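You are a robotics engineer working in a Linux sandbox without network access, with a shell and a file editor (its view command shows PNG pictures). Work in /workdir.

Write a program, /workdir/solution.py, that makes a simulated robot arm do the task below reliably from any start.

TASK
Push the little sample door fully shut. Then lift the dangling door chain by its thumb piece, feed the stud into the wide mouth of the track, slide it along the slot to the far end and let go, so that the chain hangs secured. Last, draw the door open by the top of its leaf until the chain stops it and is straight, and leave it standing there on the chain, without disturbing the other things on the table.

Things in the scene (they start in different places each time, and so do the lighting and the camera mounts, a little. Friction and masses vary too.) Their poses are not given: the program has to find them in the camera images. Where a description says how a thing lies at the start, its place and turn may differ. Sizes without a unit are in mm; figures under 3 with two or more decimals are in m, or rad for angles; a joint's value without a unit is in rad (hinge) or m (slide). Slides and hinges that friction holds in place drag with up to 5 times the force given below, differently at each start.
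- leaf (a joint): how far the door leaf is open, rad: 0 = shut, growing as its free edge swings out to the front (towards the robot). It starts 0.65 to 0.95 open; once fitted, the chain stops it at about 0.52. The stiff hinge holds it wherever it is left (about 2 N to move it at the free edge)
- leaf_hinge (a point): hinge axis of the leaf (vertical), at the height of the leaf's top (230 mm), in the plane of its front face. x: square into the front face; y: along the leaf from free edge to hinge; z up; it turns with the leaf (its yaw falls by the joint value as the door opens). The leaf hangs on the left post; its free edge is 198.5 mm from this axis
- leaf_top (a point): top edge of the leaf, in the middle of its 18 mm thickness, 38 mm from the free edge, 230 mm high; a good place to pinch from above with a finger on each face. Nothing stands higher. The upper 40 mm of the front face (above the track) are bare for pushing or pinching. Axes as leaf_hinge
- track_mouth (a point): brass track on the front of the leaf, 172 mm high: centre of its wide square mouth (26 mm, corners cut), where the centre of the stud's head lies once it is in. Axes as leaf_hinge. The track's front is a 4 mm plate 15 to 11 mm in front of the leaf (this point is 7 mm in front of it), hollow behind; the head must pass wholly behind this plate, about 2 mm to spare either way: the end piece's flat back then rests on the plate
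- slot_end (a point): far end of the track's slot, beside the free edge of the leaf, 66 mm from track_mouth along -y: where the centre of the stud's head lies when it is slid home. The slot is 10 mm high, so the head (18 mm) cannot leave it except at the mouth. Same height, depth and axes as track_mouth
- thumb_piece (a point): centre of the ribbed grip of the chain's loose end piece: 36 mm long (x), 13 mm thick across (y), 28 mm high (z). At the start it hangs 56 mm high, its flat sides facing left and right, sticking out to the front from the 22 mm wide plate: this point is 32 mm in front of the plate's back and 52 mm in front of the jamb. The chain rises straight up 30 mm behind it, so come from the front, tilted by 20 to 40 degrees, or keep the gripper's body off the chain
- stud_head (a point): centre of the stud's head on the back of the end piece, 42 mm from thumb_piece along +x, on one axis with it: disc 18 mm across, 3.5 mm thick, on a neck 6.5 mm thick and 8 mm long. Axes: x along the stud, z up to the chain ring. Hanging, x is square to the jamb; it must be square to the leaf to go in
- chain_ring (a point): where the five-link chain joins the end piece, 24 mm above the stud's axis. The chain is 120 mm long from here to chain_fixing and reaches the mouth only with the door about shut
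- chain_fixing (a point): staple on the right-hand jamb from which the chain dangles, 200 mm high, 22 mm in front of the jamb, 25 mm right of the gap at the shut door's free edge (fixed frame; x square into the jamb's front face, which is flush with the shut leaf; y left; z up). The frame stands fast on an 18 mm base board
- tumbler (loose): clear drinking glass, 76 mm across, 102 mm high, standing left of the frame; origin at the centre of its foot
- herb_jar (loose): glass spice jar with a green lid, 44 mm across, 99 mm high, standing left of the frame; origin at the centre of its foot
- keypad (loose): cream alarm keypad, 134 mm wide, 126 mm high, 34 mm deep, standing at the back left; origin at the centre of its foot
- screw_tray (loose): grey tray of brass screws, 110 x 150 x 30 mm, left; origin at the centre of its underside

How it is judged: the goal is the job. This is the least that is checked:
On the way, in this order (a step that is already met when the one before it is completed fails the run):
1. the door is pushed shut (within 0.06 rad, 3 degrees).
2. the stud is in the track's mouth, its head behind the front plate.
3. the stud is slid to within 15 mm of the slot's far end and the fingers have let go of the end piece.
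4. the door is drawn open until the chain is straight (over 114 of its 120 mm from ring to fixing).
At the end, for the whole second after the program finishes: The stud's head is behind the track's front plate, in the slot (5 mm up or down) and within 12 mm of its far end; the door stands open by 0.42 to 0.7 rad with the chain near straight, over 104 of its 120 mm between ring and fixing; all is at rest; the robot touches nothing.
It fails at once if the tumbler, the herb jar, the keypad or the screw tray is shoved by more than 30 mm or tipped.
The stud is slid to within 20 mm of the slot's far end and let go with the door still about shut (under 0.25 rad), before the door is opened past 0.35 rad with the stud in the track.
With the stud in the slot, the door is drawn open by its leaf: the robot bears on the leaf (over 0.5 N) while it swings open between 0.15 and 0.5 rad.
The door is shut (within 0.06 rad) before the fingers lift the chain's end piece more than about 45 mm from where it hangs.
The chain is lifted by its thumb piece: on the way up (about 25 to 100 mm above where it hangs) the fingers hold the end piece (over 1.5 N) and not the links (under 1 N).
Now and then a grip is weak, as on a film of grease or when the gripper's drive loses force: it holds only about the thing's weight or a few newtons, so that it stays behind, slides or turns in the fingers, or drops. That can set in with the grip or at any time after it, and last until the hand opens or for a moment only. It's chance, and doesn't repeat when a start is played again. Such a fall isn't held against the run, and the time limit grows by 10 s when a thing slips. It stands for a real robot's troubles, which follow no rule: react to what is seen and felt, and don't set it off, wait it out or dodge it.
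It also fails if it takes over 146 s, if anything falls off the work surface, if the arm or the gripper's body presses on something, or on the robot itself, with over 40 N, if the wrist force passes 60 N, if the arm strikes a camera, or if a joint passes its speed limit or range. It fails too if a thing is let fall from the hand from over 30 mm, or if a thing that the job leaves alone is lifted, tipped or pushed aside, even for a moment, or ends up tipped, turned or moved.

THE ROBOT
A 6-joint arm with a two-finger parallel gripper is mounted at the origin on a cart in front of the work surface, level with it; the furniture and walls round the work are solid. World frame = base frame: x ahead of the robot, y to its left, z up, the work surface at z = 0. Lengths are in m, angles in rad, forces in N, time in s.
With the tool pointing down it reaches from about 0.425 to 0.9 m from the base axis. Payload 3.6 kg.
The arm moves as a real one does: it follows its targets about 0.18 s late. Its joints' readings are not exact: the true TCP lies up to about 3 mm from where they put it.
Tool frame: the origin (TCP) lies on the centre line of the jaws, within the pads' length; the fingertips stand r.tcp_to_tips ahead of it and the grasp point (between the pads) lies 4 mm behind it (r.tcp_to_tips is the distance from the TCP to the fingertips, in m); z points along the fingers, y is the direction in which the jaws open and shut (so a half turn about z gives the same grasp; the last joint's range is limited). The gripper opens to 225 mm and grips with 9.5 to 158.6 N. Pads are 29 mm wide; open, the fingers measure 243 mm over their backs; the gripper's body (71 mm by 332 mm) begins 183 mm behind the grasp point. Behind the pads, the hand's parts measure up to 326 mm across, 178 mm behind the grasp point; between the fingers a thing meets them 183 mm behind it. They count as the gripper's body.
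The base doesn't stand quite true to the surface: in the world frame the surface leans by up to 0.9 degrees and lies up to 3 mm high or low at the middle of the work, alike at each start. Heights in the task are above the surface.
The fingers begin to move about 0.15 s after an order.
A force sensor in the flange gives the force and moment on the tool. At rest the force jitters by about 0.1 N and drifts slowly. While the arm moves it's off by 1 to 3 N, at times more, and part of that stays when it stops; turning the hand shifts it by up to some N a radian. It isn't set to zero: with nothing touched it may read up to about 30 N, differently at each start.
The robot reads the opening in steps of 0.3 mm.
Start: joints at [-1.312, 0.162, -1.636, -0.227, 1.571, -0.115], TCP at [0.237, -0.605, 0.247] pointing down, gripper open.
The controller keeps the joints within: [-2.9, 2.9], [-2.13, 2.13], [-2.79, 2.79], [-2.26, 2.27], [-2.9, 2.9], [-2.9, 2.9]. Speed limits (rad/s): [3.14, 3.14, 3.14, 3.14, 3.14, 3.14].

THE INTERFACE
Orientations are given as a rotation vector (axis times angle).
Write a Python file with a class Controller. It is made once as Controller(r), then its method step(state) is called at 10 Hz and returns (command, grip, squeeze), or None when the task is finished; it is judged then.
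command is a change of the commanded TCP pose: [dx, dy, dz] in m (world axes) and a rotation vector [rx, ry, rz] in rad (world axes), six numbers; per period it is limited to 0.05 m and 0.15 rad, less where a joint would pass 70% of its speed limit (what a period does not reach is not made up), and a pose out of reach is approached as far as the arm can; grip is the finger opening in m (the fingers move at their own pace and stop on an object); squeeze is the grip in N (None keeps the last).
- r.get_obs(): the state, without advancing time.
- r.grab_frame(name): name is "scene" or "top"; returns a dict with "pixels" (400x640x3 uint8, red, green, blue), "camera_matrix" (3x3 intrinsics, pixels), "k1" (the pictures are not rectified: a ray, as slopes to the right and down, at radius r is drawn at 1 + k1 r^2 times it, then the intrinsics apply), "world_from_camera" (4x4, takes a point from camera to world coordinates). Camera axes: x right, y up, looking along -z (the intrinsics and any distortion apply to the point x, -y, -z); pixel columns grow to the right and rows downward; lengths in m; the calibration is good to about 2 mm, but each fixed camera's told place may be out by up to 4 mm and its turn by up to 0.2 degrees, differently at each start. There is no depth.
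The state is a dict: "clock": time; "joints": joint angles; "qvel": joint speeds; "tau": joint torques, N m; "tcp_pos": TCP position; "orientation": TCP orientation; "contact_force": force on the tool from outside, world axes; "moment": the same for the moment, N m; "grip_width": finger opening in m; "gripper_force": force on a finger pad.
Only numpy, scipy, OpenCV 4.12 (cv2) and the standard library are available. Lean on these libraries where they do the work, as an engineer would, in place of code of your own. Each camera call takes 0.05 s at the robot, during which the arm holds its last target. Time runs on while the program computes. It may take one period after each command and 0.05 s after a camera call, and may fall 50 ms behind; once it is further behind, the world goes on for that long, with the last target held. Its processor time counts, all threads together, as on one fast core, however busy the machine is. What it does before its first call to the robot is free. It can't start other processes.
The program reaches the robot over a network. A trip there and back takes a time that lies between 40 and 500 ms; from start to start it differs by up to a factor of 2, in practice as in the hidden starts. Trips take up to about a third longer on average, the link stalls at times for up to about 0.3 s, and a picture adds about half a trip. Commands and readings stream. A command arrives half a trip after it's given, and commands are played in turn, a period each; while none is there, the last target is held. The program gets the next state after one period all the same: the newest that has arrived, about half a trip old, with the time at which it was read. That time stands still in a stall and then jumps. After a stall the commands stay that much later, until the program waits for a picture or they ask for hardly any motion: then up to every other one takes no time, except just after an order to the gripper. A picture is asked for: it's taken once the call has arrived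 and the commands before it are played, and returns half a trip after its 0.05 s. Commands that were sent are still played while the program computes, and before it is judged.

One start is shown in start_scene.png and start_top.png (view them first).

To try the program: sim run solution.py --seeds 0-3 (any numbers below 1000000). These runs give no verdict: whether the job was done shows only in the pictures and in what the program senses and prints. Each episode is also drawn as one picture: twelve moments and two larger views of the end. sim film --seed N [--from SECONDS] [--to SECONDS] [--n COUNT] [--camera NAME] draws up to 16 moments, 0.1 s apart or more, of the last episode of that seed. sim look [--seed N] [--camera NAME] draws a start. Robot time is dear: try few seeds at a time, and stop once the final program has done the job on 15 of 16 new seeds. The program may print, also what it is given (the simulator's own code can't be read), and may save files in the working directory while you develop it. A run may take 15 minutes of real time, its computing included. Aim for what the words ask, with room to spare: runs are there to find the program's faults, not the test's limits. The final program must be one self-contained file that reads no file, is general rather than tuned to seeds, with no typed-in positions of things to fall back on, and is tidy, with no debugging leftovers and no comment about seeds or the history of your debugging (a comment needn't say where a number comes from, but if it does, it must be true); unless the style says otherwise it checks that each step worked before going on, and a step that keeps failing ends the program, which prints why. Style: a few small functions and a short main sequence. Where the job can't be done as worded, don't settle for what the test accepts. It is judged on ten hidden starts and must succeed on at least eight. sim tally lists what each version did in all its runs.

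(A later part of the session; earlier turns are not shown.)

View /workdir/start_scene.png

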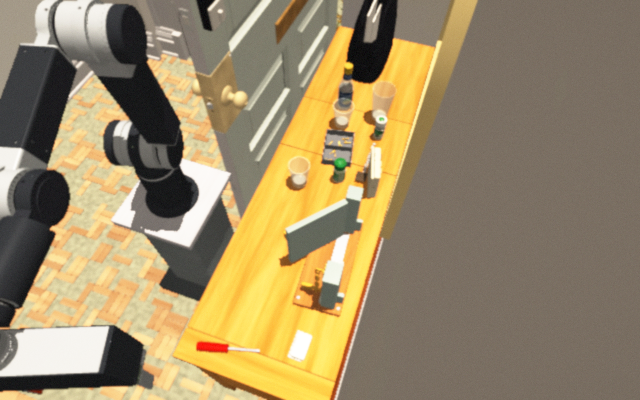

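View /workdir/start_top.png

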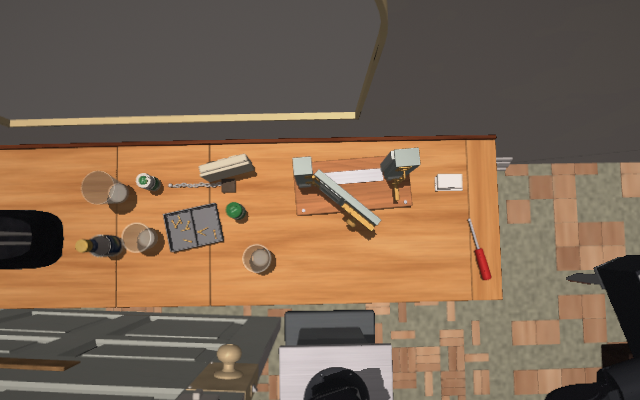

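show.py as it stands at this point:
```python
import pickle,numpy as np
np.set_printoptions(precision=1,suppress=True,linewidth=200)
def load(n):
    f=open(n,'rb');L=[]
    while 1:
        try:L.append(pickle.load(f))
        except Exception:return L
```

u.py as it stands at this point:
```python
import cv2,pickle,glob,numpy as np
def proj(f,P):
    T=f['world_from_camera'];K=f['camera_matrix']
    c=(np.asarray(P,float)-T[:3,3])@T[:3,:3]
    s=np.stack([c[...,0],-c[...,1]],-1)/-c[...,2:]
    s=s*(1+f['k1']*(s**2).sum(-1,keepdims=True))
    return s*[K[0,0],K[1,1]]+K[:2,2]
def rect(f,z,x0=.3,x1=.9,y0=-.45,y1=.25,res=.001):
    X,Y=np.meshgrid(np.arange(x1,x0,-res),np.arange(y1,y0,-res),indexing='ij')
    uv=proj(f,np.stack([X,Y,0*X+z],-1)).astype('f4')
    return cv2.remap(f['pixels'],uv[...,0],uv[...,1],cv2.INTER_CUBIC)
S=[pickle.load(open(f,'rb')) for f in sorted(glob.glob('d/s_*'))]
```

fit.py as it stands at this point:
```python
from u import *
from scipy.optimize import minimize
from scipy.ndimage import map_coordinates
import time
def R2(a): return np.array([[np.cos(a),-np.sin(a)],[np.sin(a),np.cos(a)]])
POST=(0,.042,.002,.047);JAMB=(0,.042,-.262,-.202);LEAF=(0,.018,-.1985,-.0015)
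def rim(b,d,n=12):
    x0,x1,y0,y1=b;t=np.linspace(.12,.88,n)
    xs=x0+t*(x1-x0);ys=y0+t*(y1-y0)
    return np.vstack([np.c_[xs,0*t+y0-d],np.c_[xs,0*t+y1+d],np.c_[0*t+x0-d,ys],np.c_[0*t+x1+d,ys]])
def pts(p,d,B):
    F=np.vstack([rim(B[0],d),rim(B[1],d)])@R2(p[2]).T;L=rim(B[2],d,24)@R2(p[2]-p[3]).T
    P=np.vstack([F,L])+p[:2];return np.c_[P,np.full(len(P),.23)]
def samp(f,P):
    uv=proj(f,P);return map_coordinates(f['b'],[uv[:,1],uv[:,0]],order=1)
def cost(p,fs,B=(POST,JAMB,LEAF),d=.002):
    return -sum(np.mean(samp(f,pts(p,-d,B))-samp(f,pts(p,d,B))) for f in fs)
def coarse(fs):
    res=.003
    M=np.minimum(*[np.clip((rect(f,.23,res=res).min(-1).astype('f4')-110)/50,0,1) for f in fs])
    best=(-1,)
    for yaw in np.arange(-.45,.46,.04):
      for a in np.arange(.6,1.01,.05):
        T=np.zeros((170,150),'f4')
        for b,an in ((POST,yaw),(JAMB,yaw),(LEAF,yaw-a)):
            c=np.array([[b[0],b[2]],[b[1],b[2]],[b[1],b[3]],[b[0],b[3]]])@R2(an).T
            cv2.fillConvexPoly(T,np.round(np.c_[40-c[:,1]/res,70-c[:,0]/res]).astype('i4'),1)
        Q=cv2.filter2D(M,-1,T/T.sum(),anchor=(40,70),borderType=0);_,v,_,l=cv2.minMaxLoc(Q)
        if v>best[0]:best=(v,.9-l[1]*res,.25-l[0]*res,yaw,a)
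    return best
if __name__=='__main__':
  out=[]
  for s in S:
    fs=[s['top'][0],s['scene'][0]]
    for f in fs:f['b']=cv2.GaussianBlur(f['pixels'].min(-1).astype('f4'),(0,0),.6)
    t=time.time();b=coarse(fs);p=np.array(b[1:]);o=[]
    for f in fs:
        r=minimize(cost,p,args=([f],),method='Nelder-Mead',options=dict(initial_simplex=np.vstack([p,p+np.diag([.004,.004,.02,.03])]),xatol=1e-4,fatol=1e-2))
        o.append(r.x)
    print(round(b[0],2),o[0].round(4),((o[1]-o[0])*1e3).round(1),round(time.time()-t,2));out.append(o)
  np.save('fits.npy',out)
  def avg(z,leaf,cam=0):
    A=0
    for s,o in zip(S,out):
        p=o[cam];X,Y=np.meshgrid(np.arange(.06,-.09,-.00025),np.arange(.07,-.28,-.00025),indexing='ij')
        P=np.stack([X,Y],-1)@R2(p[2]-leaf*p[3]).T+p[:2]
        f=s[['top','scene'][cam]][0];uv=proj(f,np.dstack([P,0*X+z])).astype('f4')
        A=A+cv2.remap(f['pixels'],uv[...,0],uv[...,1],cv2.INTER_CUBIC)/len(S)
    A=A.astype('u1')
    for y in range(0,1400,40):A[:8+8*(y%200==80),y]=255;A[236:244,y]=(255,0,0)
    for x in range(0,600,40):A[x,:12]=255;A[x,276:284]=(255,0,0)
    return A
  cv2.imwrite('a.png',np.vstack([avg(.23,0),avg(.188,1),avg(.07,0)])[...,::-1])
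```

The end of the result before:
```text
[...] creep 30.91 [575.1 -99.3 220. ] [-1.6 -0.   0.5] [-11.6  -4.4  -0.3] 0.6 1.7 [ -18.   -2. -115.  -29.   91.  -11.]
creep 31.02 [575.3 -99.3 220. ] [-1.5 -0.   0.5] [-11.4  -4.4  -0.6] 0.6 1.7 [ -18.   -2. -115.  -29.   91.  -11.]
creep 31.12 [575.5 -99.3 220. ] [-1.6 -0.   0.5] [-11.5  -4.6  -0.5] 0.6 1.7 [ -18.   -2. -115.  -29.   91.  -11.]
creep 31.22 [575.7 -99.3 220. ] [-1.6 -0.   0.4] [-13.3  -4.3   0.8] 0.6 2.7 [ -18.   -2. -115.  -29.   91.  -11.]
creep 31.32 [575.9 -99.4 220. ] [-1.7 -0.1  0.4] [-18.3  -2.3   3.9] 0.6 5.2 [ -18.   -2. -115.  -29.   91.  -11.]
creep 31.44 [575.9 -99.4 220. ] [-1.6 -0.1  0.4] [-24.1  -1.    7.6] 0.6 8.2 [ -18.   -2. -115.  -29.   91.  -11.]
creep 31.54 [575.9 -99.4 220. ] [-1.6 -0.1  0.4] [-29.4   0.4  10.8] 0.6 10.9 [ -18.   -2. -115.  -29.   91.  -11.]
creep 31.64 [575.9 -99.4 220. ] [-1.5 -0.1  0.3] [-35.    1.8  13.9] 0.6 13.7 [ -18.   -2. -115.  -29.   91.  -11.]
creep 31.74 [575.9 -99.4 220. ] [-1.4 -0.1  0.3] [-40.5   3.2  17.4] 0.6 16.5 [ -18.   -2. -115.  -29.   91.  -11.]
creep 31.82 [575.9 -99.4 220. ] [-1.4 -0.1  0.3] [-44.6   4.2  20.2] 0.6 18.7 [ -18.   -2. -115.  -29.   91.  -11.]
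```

```bash
cd /workdir; cat > kin.py <<'E'
from show import *
from scipy.optimize import least_squares
from scipy.spatial.transform import Rotation as Rot
L=load('d/exp.pkl');Q=np.array([l['joints'] for l in L]);P=np.array([l['tcp_pos'] for l in L]);Z=Rot.from_rotvec([l['orientation'] for l in L]).apply([0,0,1])
def fk(k,Q,Z):
    a=Q[:,1];b=a-Q[:,2];c=b+Q[:,3]
    r=k[0]*np.sin(a)+k[1]*np.sin(b)+k[2]*np.sin(c)+k[6]*np.cos(a)+k[7]*np.cos(b);z=k[3]+k[0]*np.cos(a)+k[1]*np.cos(b)+k[2]*np.cos(c)-k[6]*np.sin(a)-k[7]*np.sin(b)
    return np.c_[r*np.cos(Q[:,0])-k[4]*np.sin(Q[:,0]),r*np.sin(Q[:,0])+k[4]*np.cos(Q[:,0]),z]+k[5]*Z
r=least_squares(lambda k:(fk(k,Q,Z)-P).ravel(),np.r_[.4,.4,.1,.2,0,.3,0,0]);k=r.x
np.set_printoptions(precision=3);print(k,np.abs(r.fun).max())
def ik(p,z):
    def res(q):
        c=q[1]-q[2]+q[3];ax=np.array([np.sin(c)*np.cos(q[0]),np.sin(c)*np.sin(q[0]),np.cos(c)])
        return np.r_[fk(k,q[None],z[None])[0]-p,ax@z]
    return np.degrees(least_squares(res,[-.3,-.1,-2.2,-.7]).x)
for p,t in (([.49,-.12,.056],.42),([.49,-.12,.056],.35),([.45,-.12,.07],.35),([.53,-.15,.056],.35),([.45,-.02,.172],.35),([.38,-.05,.22],0),([.425,0,.1],0),([.425,0,.02],0)):
    print(p,t,ik(np.array(p),np.array([np.sin(t),0,-np.cos(t)])))
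E
python3 kin.py
python3 - <<'E'
from u import *
from fit import R2
out=np.load('fits.npy');R=[]
for s,o in zip(S,out):
    p=o[0];X,Y=np.meshgrid(np.arange(.02,-.1,-.0004),np.arange(-.185,-.265,-.0004),indexing='ij')
    P=np.stack([X,Y],-1)@R2(p[2]).T+p[:2]
    f=s['top'][0];uv=proj(f,np.dstack([P,0*X+.07])).astype('f4')
    A=cv2.remap(f['pixels'],uv[...,0],uv[...,1],cv2.INTER_CUBIC);F=A.astype('f4')
    g=np.clip((F[...,1]-.5*F[...,0]-.5*F[...,2])*4+80,0,255).astype('u1')
    A[::10,100]=255;A[180,::10]=255
    R.append(np.vstack([A,np.dstack([g]*3)]))
cv2.imwrite('a.png',np.vstack([np.hstack(R[:6]),np.hstack(R[6:])])[...,::-1])
E
```

View /workdir/a.png

```text
[0.429 0.345 0.241 0.28  0.075 0.38  0.    0.   ] 1.603071564382219e-10
[0.49, -0.12, 0.056] 0.42 [ -31.828   31.232 -165.614 -127.623]
[0.49, -0.12, 0.056] 0.35 [ -29.819   19.544 -160.704 -107.822]
[0.45, -0.12, 0.07] 0.35 [ -33.218   11.594 -165.65  -104.226]
[0.53, -0.15, 0.056] 0.35 [ -30.654   20.307 -152.77  -100.51 ]
[0.45, -0.02, 0.172] 0.35 [ -17.078  -24.965 -154.602  -58.873]
[0.38, -0.05, 0.22] 0 [ -18.748  -28.468 -128.092   -9.623]
[0.425, 0, 0.1] 0 [ -10.135  -11.719 -141.524  -39.806]
[0.425, 0, 0.02] 0 [ -10.135    3.295 -150.381  -63.676]
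```

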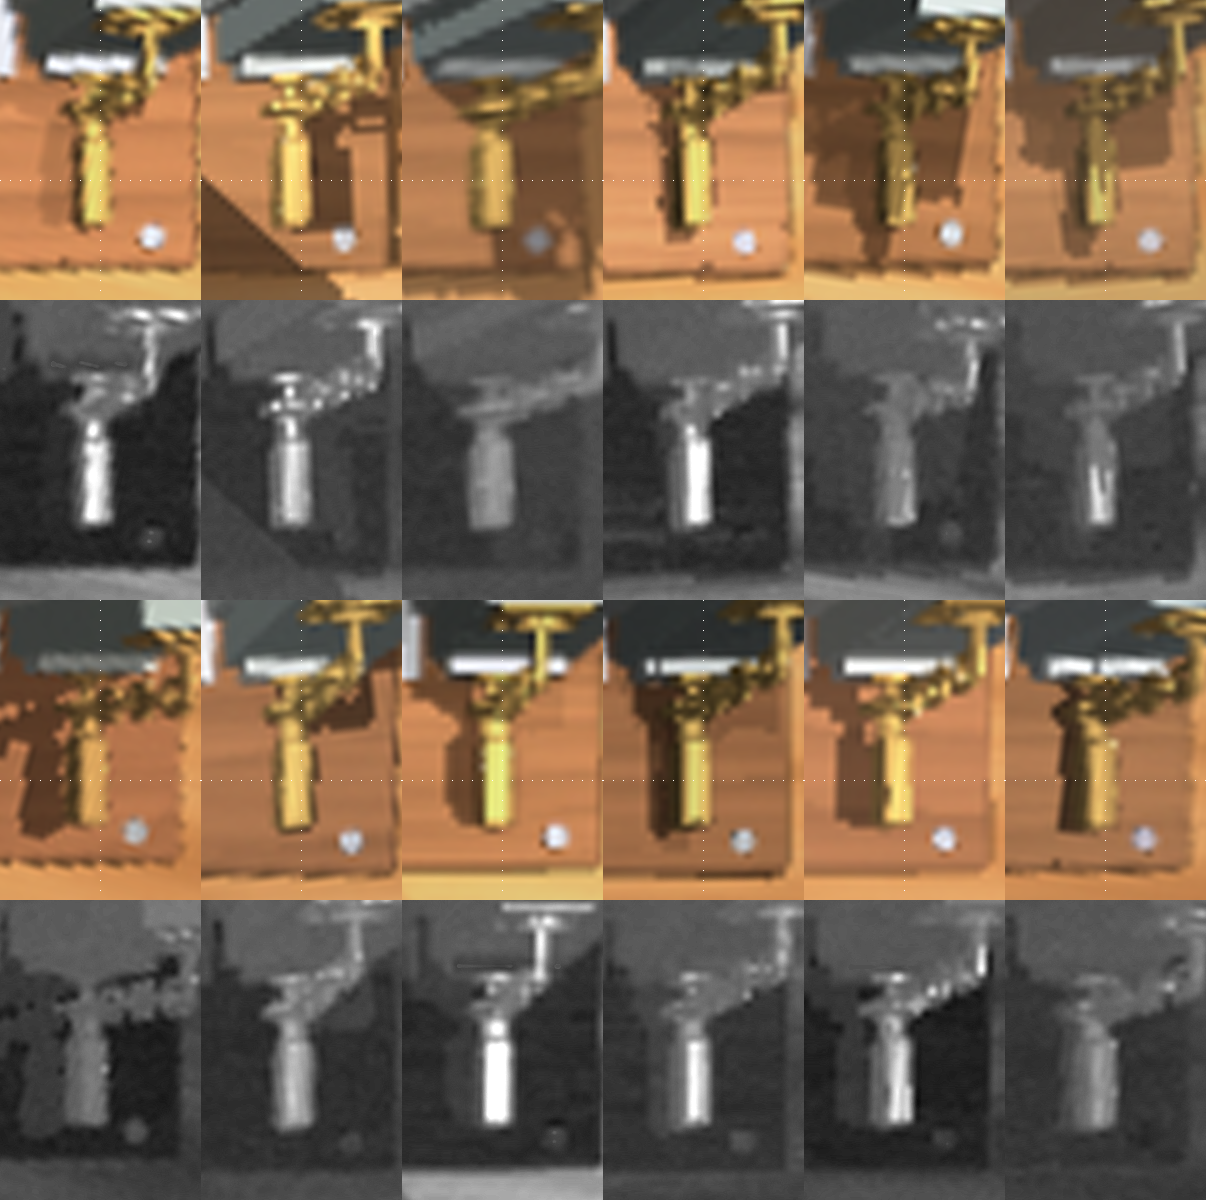

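```bash
cd /workdir; cat > solution.py <<'E'
"""Shut the sample door, fit its chain, and draw the door open onto the chain.

The cameras find the door to a few millimetres and the fingers refine that by touch. The arm is
stiff and answers late, but the fingers yield at a set force, so they take up every hard stop.

Door coordinates: origin on the table under the hinge, x into the shut door, y left, z up.
Every motion is a generator that yields one command per period.
"""
from collections import deque
from dataclasses import dataclass, replace

import cv2
import numpy as np
from scipy.interpolate import CubicSpline
from scipy.ndimage import map_coordinates
from scipy.optimize import minimize
from scipy.spatial.transform import Rotation, Slerp

PERIOD = 0.1
X, Y, Z = np.eye(3)

# The door, in door coordinates (m). Rectangles are top faces: (x0, x1, y0, y1).
TOP = 0.230
POST = (0.0, 0.043, 0.002, 0.047)
JAMB = (0.0, 0.043, -0.2615, -0.2015)
LEAF = (0.0, 0.018, -0.1985, -0.0015)
HANDLE_Y = -0.148                                  # where the leaf is pushed and drawn
THUMB_HANGING = np.array([-0.052, -0.225, 0.056])
THUMB_AT_MOUTH = np.array([-0.049, -0.120, 0.172])  # with the stud's head in the mouth
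SLOT_LENGTH = 0.066
STANDOFF = 0.015                                   # thumb piece's wait in front of the mouth
LIFT_VIA = [(-0.070, -0.212, 0.072), (-0.088, -0.170, 0.098), (-0.082, -0.135, 0.140)]

# The hand.
SQUEEZE = 10.5
CHAIN_TILT = 0.22
GRASP_BEHIND_TCP = 0.004
OVER_DOOR = 0.275                                  # TCP height for travelling


class StepFailed(Exception):
    pass


@dataclass
class Door:
    x: float
    y: float
    yaw: float
    angle: float

    def turn(self, angle=0.0):
        """Axes of the frame, or of the leaf when it is open by `angle`."""
        return Rotation.from_rotvec((self.yaw - angle) * Z)

    def world(self, points, angle=0.0):
        return self.turn(angle).apply(points) + [self.x, self.y, 0.0]

    def local(self, point):
        return self.turn().inv().apply(point - [self.x, self.y, 0.0])

    def shifted(self, offset):
        x, y, _ = self.world(offset)
        return replace(self, x=x, y=y)


# ---------------------------------------------------------------- seeing

def sample(frame, image, points):
    """Values of `image` at the pixels where the camera draws the world points."""
    pose, matrix = frame["world_from_camera"], frame["camera_matrix"]
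    rays = (points.reshape(-1, 3) - pose[:3, 3]) @ pose[:3, :3]
    slopes = rays[:, :2] * [1, -1] / -rays[:, 2:]
    slopes *= 1 + frame["k1"] * (slopes ** 2).sum(1, keepdims=True)
    pixels = slopes * matrix.diagonal()[:2] + matrix[:2, 2]
    return map_coordinates(image, pixels.T[::-1], order=1).reshape(points.shape[:-1])


def paleness(frame):
    return cv2.GaussianBlur(frame["pixels"].min(2).astype(np.float32), (0, 0), 0.6)


def outline(rectangle, height, grow, count):
    """Points along the four sides of a rectangle, moved outwards by `grow`."""
    x0, x1, y0, y1 = rectangle
    share = np.linspace(0.12, 0.88, count)
    xs, ys = x0 + share * (x1 - x0), y0 + share * (y1 - y0)
    return np.array([(x, y, height) for x in xs for y in (y0 - grow, y1 + grow)]
                    + [(x, y, height) for y in ys for x in (x0 - grow, x1 + grow)])


def match_door(frames):
    """Rough door pose: where its three top faces cover what is pale in both views."""
    cell, reach = 0.003, 90
    grid = np.mgrid[0.25:0.85:cell, -0.5:0.3:cell, TOP:TOP + 1][..., 0].transpose(1, 2, 0)
    pale = np.min([np.clip((sample(f, paleness(f), grid) - 110) / 50, 0, 1) for f in frames], 0)
    matches = []
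    for yaw in np.arange(-0.44, 0.45, 0.04):
        for angle in np.arange(0.6, 1.01, 0.05):
            mask = np.zeros((2 * reach + 1,) * 2, np.float32)
            for (x0, x1, y0, y1), swing in ((POST, 0), (JAMB, 0), (LEAF, angle)):
                corners = Door(0, 0, yaw, angle).world(
                    [(x0, y0, 0), (x1, y0, 0), (x1, y1, 0), (x0, y1, 0)], swing)
                cv2.fillConvexPoly(mask, np.int32(np.round(corners[:, 1::-1] / cell)) + reach, 1)
            _, cover, _, (col, row) = cv2.minMaxLoc(cv2.filter2D(pale, -1, mask / mask.sum()))
            matches.append((cover, *grid[row, col, :2], yaw, angle))
    cover, *pose = max(matches)
    if cover < 0.5:
        raise StepFailed("the door is not to be seen")
    return np.array(pose)


def fit_door(frame, pose):
    """Refine (x, y, yaw, angle) in one view on the edges of the top faces."""
    image = paleness(frame)
    fixed = np.array([np.vstack([outline(r, TOP, g, 12) for r in (POST, JAMB)]) for g in (2e-3, -2e-3)])
    leaf = np.array([outline(LEAF, TOP, g, 24) for g in (2e-3, -2e-3)])

    def cost(pose):
        door = Door(*pose)
        outer, inner = (sample(frame, image, np.vstack([door.world(f), door.world(l, door.angle)]))
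                        for f, l in zip(fixed, leaf))
        return np.mean(outer - inner)

    simplex = np.vstack([pose, pose + np.diag([0.004, 0.004, 0.02, 0.03])])
    return minimize(cost, pose, method="Nelder-Mead",
                    options={"initial_simplex": simplex, "xatol": 1e-4, "fatol": 1e-2}).x


def find_door(robot):
    """The door as both cameras together see it, and as the top camera alone does."""
    frames = [robot.grab_frame(name) for name in ("top", "scene")]
    rough = match_door(frames)
    top, scene = (fit_door(frame, rough) for frame in frames)
    return Door(*(0.6 * top + 0.4 * scene)), Door(*top)


# ---------------------------------------------------------------- moving

class Arm:
    """Keeps the commanded pose and the newest readings."""

    def __init__(self, robot):
        self.state = robot.get_obs()
        self.recent = deque([self.state], maxlen=4)
        self.position = np.array(self.state["tcp_pos"])
        self.rotation = Rotation.from_rotvec(self.state["orientation"])
        self.opening = self.state["grip_width"]
        self.tips = robot.tcp_to_tips

    def read(self, state):
        self.state = state
        if state["clock"] > self.recent[-1]["clock"]:
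            self.recent.append(state)

    @property
    def width(self):
        return self.state["grip_width"]

    def force(self):
        return np.mean([s["contact_force"] for s in self.recent], 0)

    def fingertip(self, side):
        """Measured tip of the pad on the tool's +y (side 1) or -y (side -1) side."""
        rotation = Rotation.from_rotvec(self.state["orientation"])
        return self.state["tcp_pos"] + rotation.apply([0, side * self.width / 2, self.tips])

    def command(self, position, rotation):
        change = np.r_[position - self.position, (rotation * self.rotation.inv()).as_rotvec()]
        self.position, self.rotation = position, rotation
        return change

    def follow(self, path, seconds):
        """Follow path(0..1) -> (position, rotation), starting and stopping gently."""
        for phase in np.linspace(0, np.pi, int(seconds / PERIOD) + 4)[1:]:
            yield self.command(*path((1 - np.cos(phase)) / 2))

    def move(self, position, rotation=None, speed=0.2):
        start = self.position
        rotation = self.rotation if rotation is None else rotation
        turning = Slerp([0, 1], Rotation.concatenate([self.rotation, rotation]))
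        seconds = max(np.linalg.norm(position - start) / speed,
                      (rotation * self.rotation.inv()).magnitude() / 0.8)
        yield from self.follow(lambda s: (start + s * (position - start), turning(s)), seconds)

    def rise(self):
        yield from self.move(np.r_[self.position[:2], OVER_DOOR])

    def come_down(self, position, rotation):
        """Travel above the door to a pose and lower the hand into it."""
        yield from self.move(np.r_[position[:2], OVER_DOOR], rotation, 0.25)
        yield from self.move(position, speed=0.12)

    def settle(self, periods=7):
        """Hold still until the commands have been played and hand and fingers are at rest."""
        for waited in range(30):
            spread = np.ptp([np.r_[s["tcp_pos"], s["grip_width"]] for s in self.recent], axis=0)
            if waited >= periods and spread.max() < 4e-4:
                return
            yield np.zeros(6)

    def grip(self, opening):
        self.opening = opening
        yield from self.settle(12)

    def feel(self, way, speed, threshold, unloaded):
        """Move by `way` unless a force opposes it; return whether one did."""
        direction = way / np.linalg.norm(way)
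        steps = int(np.ceil(np.linalg.norm(way) / speed / PERIOD))
        for _ in range(steps):
            if (unloaded - self.state["contact_force"]) @ direction > threshold:
                return True
            yield self.command(self.position + way / steps, self.rotation)
        return False


def hand_rotation(axes, tilt, spin=0.0):
    """Fingers down and leaning `tilt` towards +x of `axes`; the jaws open along y, turned by `spin`."""
    return axes * Rotation.from_euler("YZX", [-tilt, spin, np.pi])


def leaf_pose(door, angle, point, in_hand):
    """Hand astride the leaf, with `in_hand` (tool axes) at `point` (leaf axes).

    The further out the hand is, the more it leans back, to keep its wide body off the wall.
    """
    point = door.world(point, angle)
    rotation = hand_rotation(door.turn(angle), np.interp(point[0], [0.5, 0.64], [0, 0.5]), np.pi / 2)
    return point - rotation.apply(in_hand), rotation


# ---------------------------------------------------------------- the steps

def touch_jamb(arm, door):
    """Close the right finger on the jamb's side; return the door, corrected sideways."""
    arm.opening = 0.116
    yield from arm.come_down(door.world([0.008, JAMB[2] + 0.044, TOP - 0.008]),
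                             hand_rotation(door.turn(), CHAIN_TILT))
    yield from arm.settle(4)
    yield from arm.grip(0.066)
    error = door.local(arm.fingertip(1))[1] - JAMB[2]
    if arm.width < 0.069 or abs(error) > 0.012:
        raise StepFailed("the jamb is not where it was seen")
    yield from arm.grip(0.116)
    yield from arm.rise()
    return door.shifted(error * Y)


def shut_door(arm, door):
    """Swing the leaf nearly shut with the front finger, then let that finger press it home.

    Returns the door, corrected in depth by where the leaf stopped.
    """
    wide, narrow, ajar = 0.084, 0.036, 0.065
    start = door.angle + 0.14

    def pose(angle):
        return leaf_pose(door, angle, [0, HANDLE_Y, TOP - 0.021], [0, -wide / 2, arm.tips])

    arm.opening = wide
    yield from arm.come_down(*pose(start))
    yield from arm.follow(lambda s: pose(start + s * (ajar - start)), 3.0)
    for _ in range(3):
        yield from arm.settle(4)
        yield from arm.grip(narrow)
        error = door.local(arm.fingertip(-1))[0]
        pressed = arm.width > narrow + 0.002 and arm.state["gripper_force"] > 0.8 * SQUEEZE
        yield from arm.grip(wide)
        if pressed and abs(error) < 0.010:
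            yield from arm.rise()
            return door.shifted(error * X)
    raise StepFailed("the door does not shut")


def hold_thumb(door, thumb):
    """Hand pose that has the thumb piece, square to the door, at `thumb`."""
    rotation = hand_rotation(door.turn(), CHAIN_TILT)
    return door.world(thumb) + rotation.apply(GRASP_BEHIND_TCP * Z), rotation


def check_held(arm):
    if not 0.010 < arm.width < 0.018:
        raise StepFailed("the thumb piece is not in the fingers")


def grasp_thumb(arm, door):
    arm.opening = 0.05
    position, rotation = hold_thumb(door, THUMB_HANGING)
    yield from arm.move(position - rotation.apply(0.225 * Z), rotation, 0.25)
    yield from arm.move(position, speed=0.15)
    yield from arm.settle()
    yield from arm.grip(0.0)
    check_held(arm)


def lift_chain(arm, door):
    """Carry the end piece round the door knob to the mouth, keeping the chain fairly straight."""
    arc = CubicSpline(np.linspace(0, 1, 5), [THUMB_HANGING, *LIFT_VIA, THUMB_AT_MOUTH - STANDOFF * X])
    yield from arm.follow(lambda s: hold_thumb(door, arc(s)), 2.8)
    yield from arm.settle()
    check_held(arm)


def feed_stud(arm, door):
    """Advance until the end piece's back meets the track's plate, then ease off it."""
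    inward = door.turn().apply(X)
    nominal = hold_thumb(door, THUMB_AT_MOUTH)[0]
    touched = yield from arm.feel((STANDOFF + 0.008) * inward, 0.003, 3.0, arm.force())
    yield from arm.settle()
    depth = (arm.state["tcp_pos"] - nominal) @ inward
    print("depth", touched, depth)
    check_held(arm)
    if not touched or depth < -0.003:
        raise StepFailed("the stud did not enter the mouth")
    yield from arm.move(arm.position + (depth - 0.0017 - (arm.position - nominal) @ inward) * inward)
    yield from arm.settle()


def slide_stud(arm, door):
    """Slide along the slot until its far end is felt."""
    along = door.turn().apply(-Y)
    start, unloaded = arm.state["tcp_pos"], arm.force()
    stopped = yield from arm.feel((SLOT_LENGTH - 0.006) * along, 0.010, 8.0, unloaded)
    if not stopped:
        stopped = yield from arm.feel(0.016 * along, 0.003, 5.0, unloaded)
    travel = (arm.state["tcp_pos"] - start) @ along
    print("travel", stopped, travel)
    check_held(arm)
    if not stopped or travel < SLOT_LENGTH - 0.008:
        raise StepFailed("the stud did not slide to the slot's end")
    yield from arm.move(arm.position + ((start - arm.position) @ along + travel - 0.002) * along)


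def let_go(arm):
    yield from arm.grip(0.032)
    yield from arm.move(arm.position - arm.rotation.apply(Z) * (OVER_DOOR - arm.position[2]), speed=0.12)


def draw_door(arm, door):
    """Draw the leaf with the rear finger until the chain stops it and that finger yields."""
    opening, quick_until, limit = 0.040, 0.42, 0.72

    def pose(angle):
        return leaf_pose(door, angle, [LEAF[1], HANDLE_Y, TOP], [0, opening / 2, arm.tips - 0.014])

    arm.opening = opening
    yield from arm.come_down(*pose(-0.035))
    yield from arm.follow(lambda s: pose(-0.035 + s * (quick_until + 0.035)), 2.5)
    for angle in np.arange(quick_until, limit, 0.005):
        yield arm.command(*pose(angle))
        if arm.width > opening + 0.003 and arm.state["gripper_force"] > 0.8 * SQUEEZE:
            break
    else:
        raise StepFailed("the chain does not stop the door")
    print("angle", angle)
    yield from arm.settle()
    yield from arm.grip(arm.width + 0.010)
    yield from arm.rise()


def job(robot, arm):
    door, seen = find_door(robot)
    print(door)
    door = yield from touch_jamb(arm, door)
    print(door)
    door = yield from shut_door(arm, door)
    print(door)
    yield from grasp_thumb(arm, door)
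    yield from lift_chain(arm, door)
    yield from feed_stud(arm, door)
    yield from slide_stud(arm, door)
    yield from let_go(arm)
    yield from draw_door(arm, door)
    yield from arm.settle(15)


class Controller:
    def __init__(self, r):
        self.arm = Arm(r)
        self.job = job(r, self.arm)

    def step(self, state):
        self.arm.read(state)
        try:
            return next(self.job), self.arm.opening, SQUEEZE
        except StepFailed as failure:
            print("Giving up:", failure)
        except StopIteration:
            print("The door stands open on its chain.")
        return None
E
cat > tail.py <<'E'

import pickle as _pk
_C=Controller
class Controller(_C):
    def __init__(s,r):
        super().__init__(r);s.r=r
        s.k='%.2f'%s.arm.state['contact_force'][0];print('log',s.k);s.f=open('/workdir/d/log_%s.pkl'%s.k,'wb')
    def step(s,st):
        c=super().step(st)
        g=s.job;t=[];door=None
        while g is not None and getattr(g,'gi_frame',None):
            t.append(g.gi_code.co_name);door=g.gi_frame.f_locals.get('door',door);g=g.gi_yieldfrom
        _pk.dump(dict(st,cmd=s.arm.position,g=s.arm.opening,tag='/'.join(t[1:]),door=door and (door.x,door.y,door.yaw)),s.f);s.f.flush()
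        return c
E
cat > lg.py <<'E'
from show import *
import sys
from scipy.spatial.transform import Rotation as Rot
L=load('d/log_%s.pkl'%sys.argv[1]);pat=sys.argv[2].split(',') if len(sys.argv)>2 else [];n=int(sys.argv[3]) if len(sys.argv)>3 else 3
last=None;top=None
for i,l in enumerate(L):
    if not l['door']:continue
    R=Rot.from_rotvec([0,0,-l['door'][2]]);o=np.r_[l['door'][:2],0]
    sel=any(p in l['tag'] for p in pat)
    if sel and not top or last is None:F0=l['contact_force']
    top=sel
    if (l['tag']!=last and not pat) or (sel and (i%n==0 or l['tag']!=last)):
        print('%.1f'%l['clock'],l['tag'][-28:],R.apply(l['tcp_pos']-o)*1e3,R.apply(l['cmd']-l['tcp_pos'])*1e3,R.apply(l['contact_force']-F0),'w%.1f f%.1f'%(l['grip_width']*1e3,l['gripper_force']))
    last=l['tag']
print('j',np.degrees(np.min([l['joints'] for l in L],0)),np.degrees(np.max([l['joints'] for l in L],0)))
E
cat solution.py tail.py > dev.py; sim run dev.py --seeds 0; python3 lg.py 6.85
```

```text
seed 0: ran (36.59 s, 0.89 s of it while the program computed)
  peaks (forces smoothed over 0.04 s; joint_speed as a share of its limit): {'wrist_N': 28.88, 'joint_speed': 0.3}
  printed:
    log 6.85
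    Door(x=np.float64(0.6082209758755072), y=np.float64(0.05486889144936071), yaw=np.float64(-0.11590600995465355), angle=np.float64(0.8147027118310128))
    Door(x=np.float64(0.607805253853463), y=np.float64(0.051298250708620305), yaw=np.float64(-0.11590600995465355), angle=np.float64(0.8147027118310128))
    Door(x=np.float64(0.6071893854031992), y=np.float64(0.05136995494773224), yaw=np.float64(-0.11590600995465355), angle=np.float64(0.8147027118310128))
    depth True -0.005576849408429108
    Giving up: the stud did not enter the mouth
seed 0 drawn, picture: /workdir/pics/film_15_0.png
1 run
0.0 h_jamb/come_down/move/follow [-292.1 -698.2  246.1] [1.2 1.9 0.1] [0. 0. 0.] w224.9 f0.0
5.4 touch_jamb/settle [   6.  -219.4  274.9] [  2.    1.9 -52.9] [-7.  -3.3 -1. ] w116.1 f0.0
6.7 touch_jamb/grip/settle [   8.2 -217.7  222.6] [-0.2  0.2 -0.6] [-7.  -3.5 -0.9] w116.1 f0.0
9.5 touch_jamb/rise/move/follow [   8.  -220.   222.5] [0.  2.5 4.6] [-7.  -4.  -1.3] w116.1 f0.0
10.0 t_door/come_down/move/follow [   7.9 -216.5  222.4] [-2.1  4.5 52.6] [-7.4 -4.  -1. ] w116.1 f0.0
11.8 shut_door/follow [ -94.1 -120.9  274.2] [ -2.1   0.9 -57.2] [-8.9 -8.3  0.7] w83.9 f0.0
15.1 shut_door/settle [  15.4 -155.4  231.3] [12.8  5.2 -2.6] [-10.1 -12.7  -0.8] w83.9 f1.9
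16.1 shut_door/grip/settle [  28.4 -150.6  229.2] [-0.1  0.4 -0.5] [ -8.8 -16.3   1.8] w83.9 f1.8
18.8 shut_door/rise/move/follow [  27.5 -149.6  227.7] [ 0.8 -0.6  5.4] [ -5.1 -14.7  -0.9] w83.9 f0.0
19.3 grasp_thumb/move/follow [  28.1 -149.6  227.6] [ 0.1 -1.  47.3] [ -5.  -14.7  -0.9] w83.9 f0.0
23.2 grasp_thumb/settle [ -71.7 -226.3  149.6] [ 20.5   1.3 -97.5] [-7.9 -3.9 -0.6] w50.1 f0.0
24.7 grasp_thumb/grip/settle [ -51.  -225.1   52.6] [-0.1  0.1 -0.5] [-7.2 -3.8 -0.9] w50.1 f0.0
26.1 lift_chain/follow [ -51.  -225.3   52.6] [-0.2  0.1 -0.3] [-6.9 -3.8 -0.1] w11.9 f10.5
29.1 lift_chain/settle [ -79.2 -128.6  144.5] [16.   8.6 23.6] [-6.  -4.4 -1.9] w11.9 f10.5
30.1 feed_stud/feel [ -63.  -120.2  168.8] [ 0.2  0.2 -0.7] [-7.4 -4.1 -2.3] w11.9 f10.5
33.8 feed_stud/settle [ -54.8 -120.2  168.3] [ 2.5  0.2 -0.2] [-13.   -3.8   0.5] w11.9 f10.5
j [ -75.2  -20.2 -147.6  -80.7   88.6  -96.8] [-15.1  14.7 -93.8  -8.1  95.1  -6.6]
```

```bash
cd /workdir; python3 lg.py 6.85 shut_door/grip,grasp_thumb/grip,feed 2; sim film --seed 0 --from 25 --to 36 --n 6 --camera scene
```

View /workdir/pics/film_15_0.png

```text
16.1 shut_door/grip/settle [  28.4 -150.6  229.2] [-0.1  0.4 -0.5] [0. 0. 0.] w83.9 f1.8
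16.2 shut_door/grip/settle [  28.4 -150.5  229.2] [-0.1  0.4 -0.5] [-0.   0.1 -0.3] w83.9 f1.7
16.4 shut_door/grip/settle [  28.3 -150.3  229. ] [-0.1  0.1 -0.3] [ 1.   0.1 -1.7] w83.9 f1.1
16.6 shut_door/grip/settle [  28.3 -150.3  229. ] [-0.1  0.2 -0.3] [ 1.1  0.3 -1.4] w83.9 f1.1
16.8 shut_door/grip/settle [  28.4 -150.3  229.1] [-0.1  0.2 -0.4] [ 1.1  0.3 -1.6] w83.9 f1.1
17.0 shut_door/grip/settle [  27.9 -150.1  228.3] [ 0.4 -0.1  0.3] [-0.1  1.3 -7.2] w72.6 f2.1
17.2 shut_door/grip/settle [  27.3 -149.8  227.6] [ 0.9 -0.4  1.1] [-20.6   2.6   7.3] w63.2 f12.3
17.4 shut_door/grip/settle [  27.3 -149.8  227.6] [ 0.9 -0.3  1.1] [-21.    2.4   7. ] w63.2 f12.4
17.6 shut_door/grip/settle [  27.3 -149.8  227.6] [ 1.  -0.3  1.1] [-20.9   2.4   7. ] w63.2 f12.4
17.8 shut_door/grip/settle [  27.3 -149.8  227.5] [ 1.  -0.3  1.1] [-21.    2.6   7. ] w63.2 f12.4
18.0 shut_door/grip/settle [  27.3 -149.8  227.6] [ 1.  -0.3  1.1] [-20.9   2.5   7.2] w63.2 f12.4
18.2 shut_door/grip/settle [  27.4 -149.7  227.7] [ 0.8 -0.5  1. ] [ 3.4  1.3 -2.5] w68.7 f0.0
18.4 shut_door/grip/settle [  27.5 -149.6  227.7] [ 0.8 -0.6  1. ] [ 3.7  1.5 -3.1] w83.4 f0.0
18.6 shut_door/grip/settle [  27.4 -149.6  227.6] [ 0.8 -0.6  1. ] [ 3.8  1.5 -2.7] w83.9 f0.0
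24.7 grasp_thumb/grip/settle [ -51.  -225.1   52.6] [-0.1  0.1 -0.5] [0. 0. 0.] w50.1 f0.0
24.8 grasp_thumb/grip/settle [ -51.  -225.2   52.6] [-0.1  0.2 -0.5] [0.4 0.2 0.3] w50.1 f0.0
25.0 grasp_thumb/grip/settle [ -51.  -225.2   52.6] [-0.2  0.2 -0.5] [0.1 0.3 0.2] w50.1 f0.0
25.2 grasp_thumb/grip/settle [ -51.  -225.2   52.6] [-0.1  0.2 -0.5] [ 0.2 -0.1  0.1] w50.1 f0.0
25.4 grasp_thumb/grip/settle [ -51.  -225.2   52.6] [-0.1  0.2 -0.5] [0.1 0.2 0.1] w50.1 f0.0
25.6 grasp_thumb/grip/settle [ -51.  -225.2   52.6] [-0.1  0.2 -0.5] [0.2 0.2 0.1] w37.4 f0.0
25.8 grasp_thumb/grip/settle [ -51.  -225.2   52.6] [-0.2  0.2 -0.5] [1.7 3.8 0.8] w11.9 f1.3
26.0 grasp_thumb/grip/settle [ -51.  -225.3   52.6] [-0.1  0.3 -0.5] [0.1 0.1 0.7] w11.9 f10.5
30.1 feed_stud/feel [ -63.  -120.2  168.8] [ 0.2  0.2 -0.7] [0. 0. 0.] w11.9 f10.5
30.4 feed_stud/feel [ -63.  -120.3  168.8] [ 0.8  0.3 -0.7] [ 0.1 -0.1 -0. ] w11.9 f10.5
30.6 feed_stud/feel [ -63.  -120.3  168.8] [ 1.3  0.3 -0.8] [ 0.2  0.2 -0.1] w11.9 f10.5
30.8 feed_stud/feel [ -63.  -120.3  168.8] [ 1.9  0.3 -0.7] [ 0.2  0.1 -0.1] w11.9 f10.5
31.0 feed_stud/feel [ -62.9 -120.2  168.9] [ 2.5  0.2 -0.8] [-0.4  0.5 -1.7] w11.9 f10.5
31.2 feed_stud/feel [ -62.  -120.4  170. ] [ 2.1  0.4 -1.9] [ 0.4  0.2 -0. ] w11.9 f10.5
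31.4 feed_stud/feel [ -61.5 -120.1  169.4] [ 2.3  0.1 -1.3] [ 0.2 -0.   0.2] w11.9 f10.5
31.6 feed_stud/feel [ -61.2 -120.1  168.5] [ 2.6  0.1 -0.4] [-0.1  0.2  0.2] w11.9 f10.5
31.8 feed_stud/feel [ -60.9 -120.1  168.2] [ 2.8  0.1 -0.1] [0.4 0.2 0.4] w11.9 f10.5
32.0 feed_stud/feel [ -60.4 -120.2  168. ] [3.  0.2 0.1] [0.2 0.1 0.2] w11.9 f10.5
32.2 feed_stud/feel [ -59.9 -120.3  167.9] [3.  0.3 0.2] [0.  0.2 0.3] w11.9 f10.5
32.4 feed_stud/feel [ -59.1 -120.3  168.3] [ 2.8  0.3 -0.2] [ 0.2 -0.   0.3] w11.9 f10.5
32.6 feed_stud/feel [ -58.4 -120.4  168.5] [ 2.7  0.4 -0.4] [-0.  -0.1  0.2] w11.9 f10.5
32.8 feed_stud/feel [ -57.6 -120.3  168.5] [ 2.6  0.3 -0.4] [-0.1 -0.   0.3] w11.9 f10.5
33.0 feed_stud/feel [ -57.  -120.4  168.6] [ 2.5  0.4 -0.5] [-0.1  0.1  0.2] w11.9 f10.5
33.2 feed_stud/feel [ -56.5 -120.3  168.6] [ 2.6  0.3 -0.5] [0.  0.1 0.4] w11.9 f10.5
33.4 feed_stud/feel [ -55.8 -120.3  168.5] [ 2.5  0.3 -0.5] [0.1 0.3 0.4] w11.9 f10.5
33.6 feed_stud/feel [ -55.2 -120.3  168.6] [ 2.5  0.3 -0.5] [0.  0.3 0.1] w11.9 f10.5
33.8 feed_stud/settle [ -54.8 -120.2  168.3] [ 2.5  0.2 -0.2] [-5.7  0.3  2.8] w11.9 f10.5
34.0 feed_stud/settle [ -54.7 -120.2  167.9] [2.3 0.2 0.2] [-15.5   0.    7.1] w11.9 f10.5
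34.2 feed_stud/settle [ -54.6 -120.1  167.5] [2.3 0.1 0.6] [-19.6  -0.2   8.4] w11.9 f10.5
34.4 feed_stud/settle [ -54.  -120.1  167.4] [1.7 0.1 0.7] [-19.3   0.1   8.3] w11.9 f10.5
34.6 feed_stud/settle [ -53.7 -120.1  167.3] [1.3 0.1 0.8] [-20.6  -0.    9. ] w11.9 f10.5
j [ -75.2  -20.2 -147.6  -80.7   88.6  -96.8] [-15.1  14.7 -93.8  -8.1  95.1  -6.6]
picture: /workdir/pics/part_1_0.png
```

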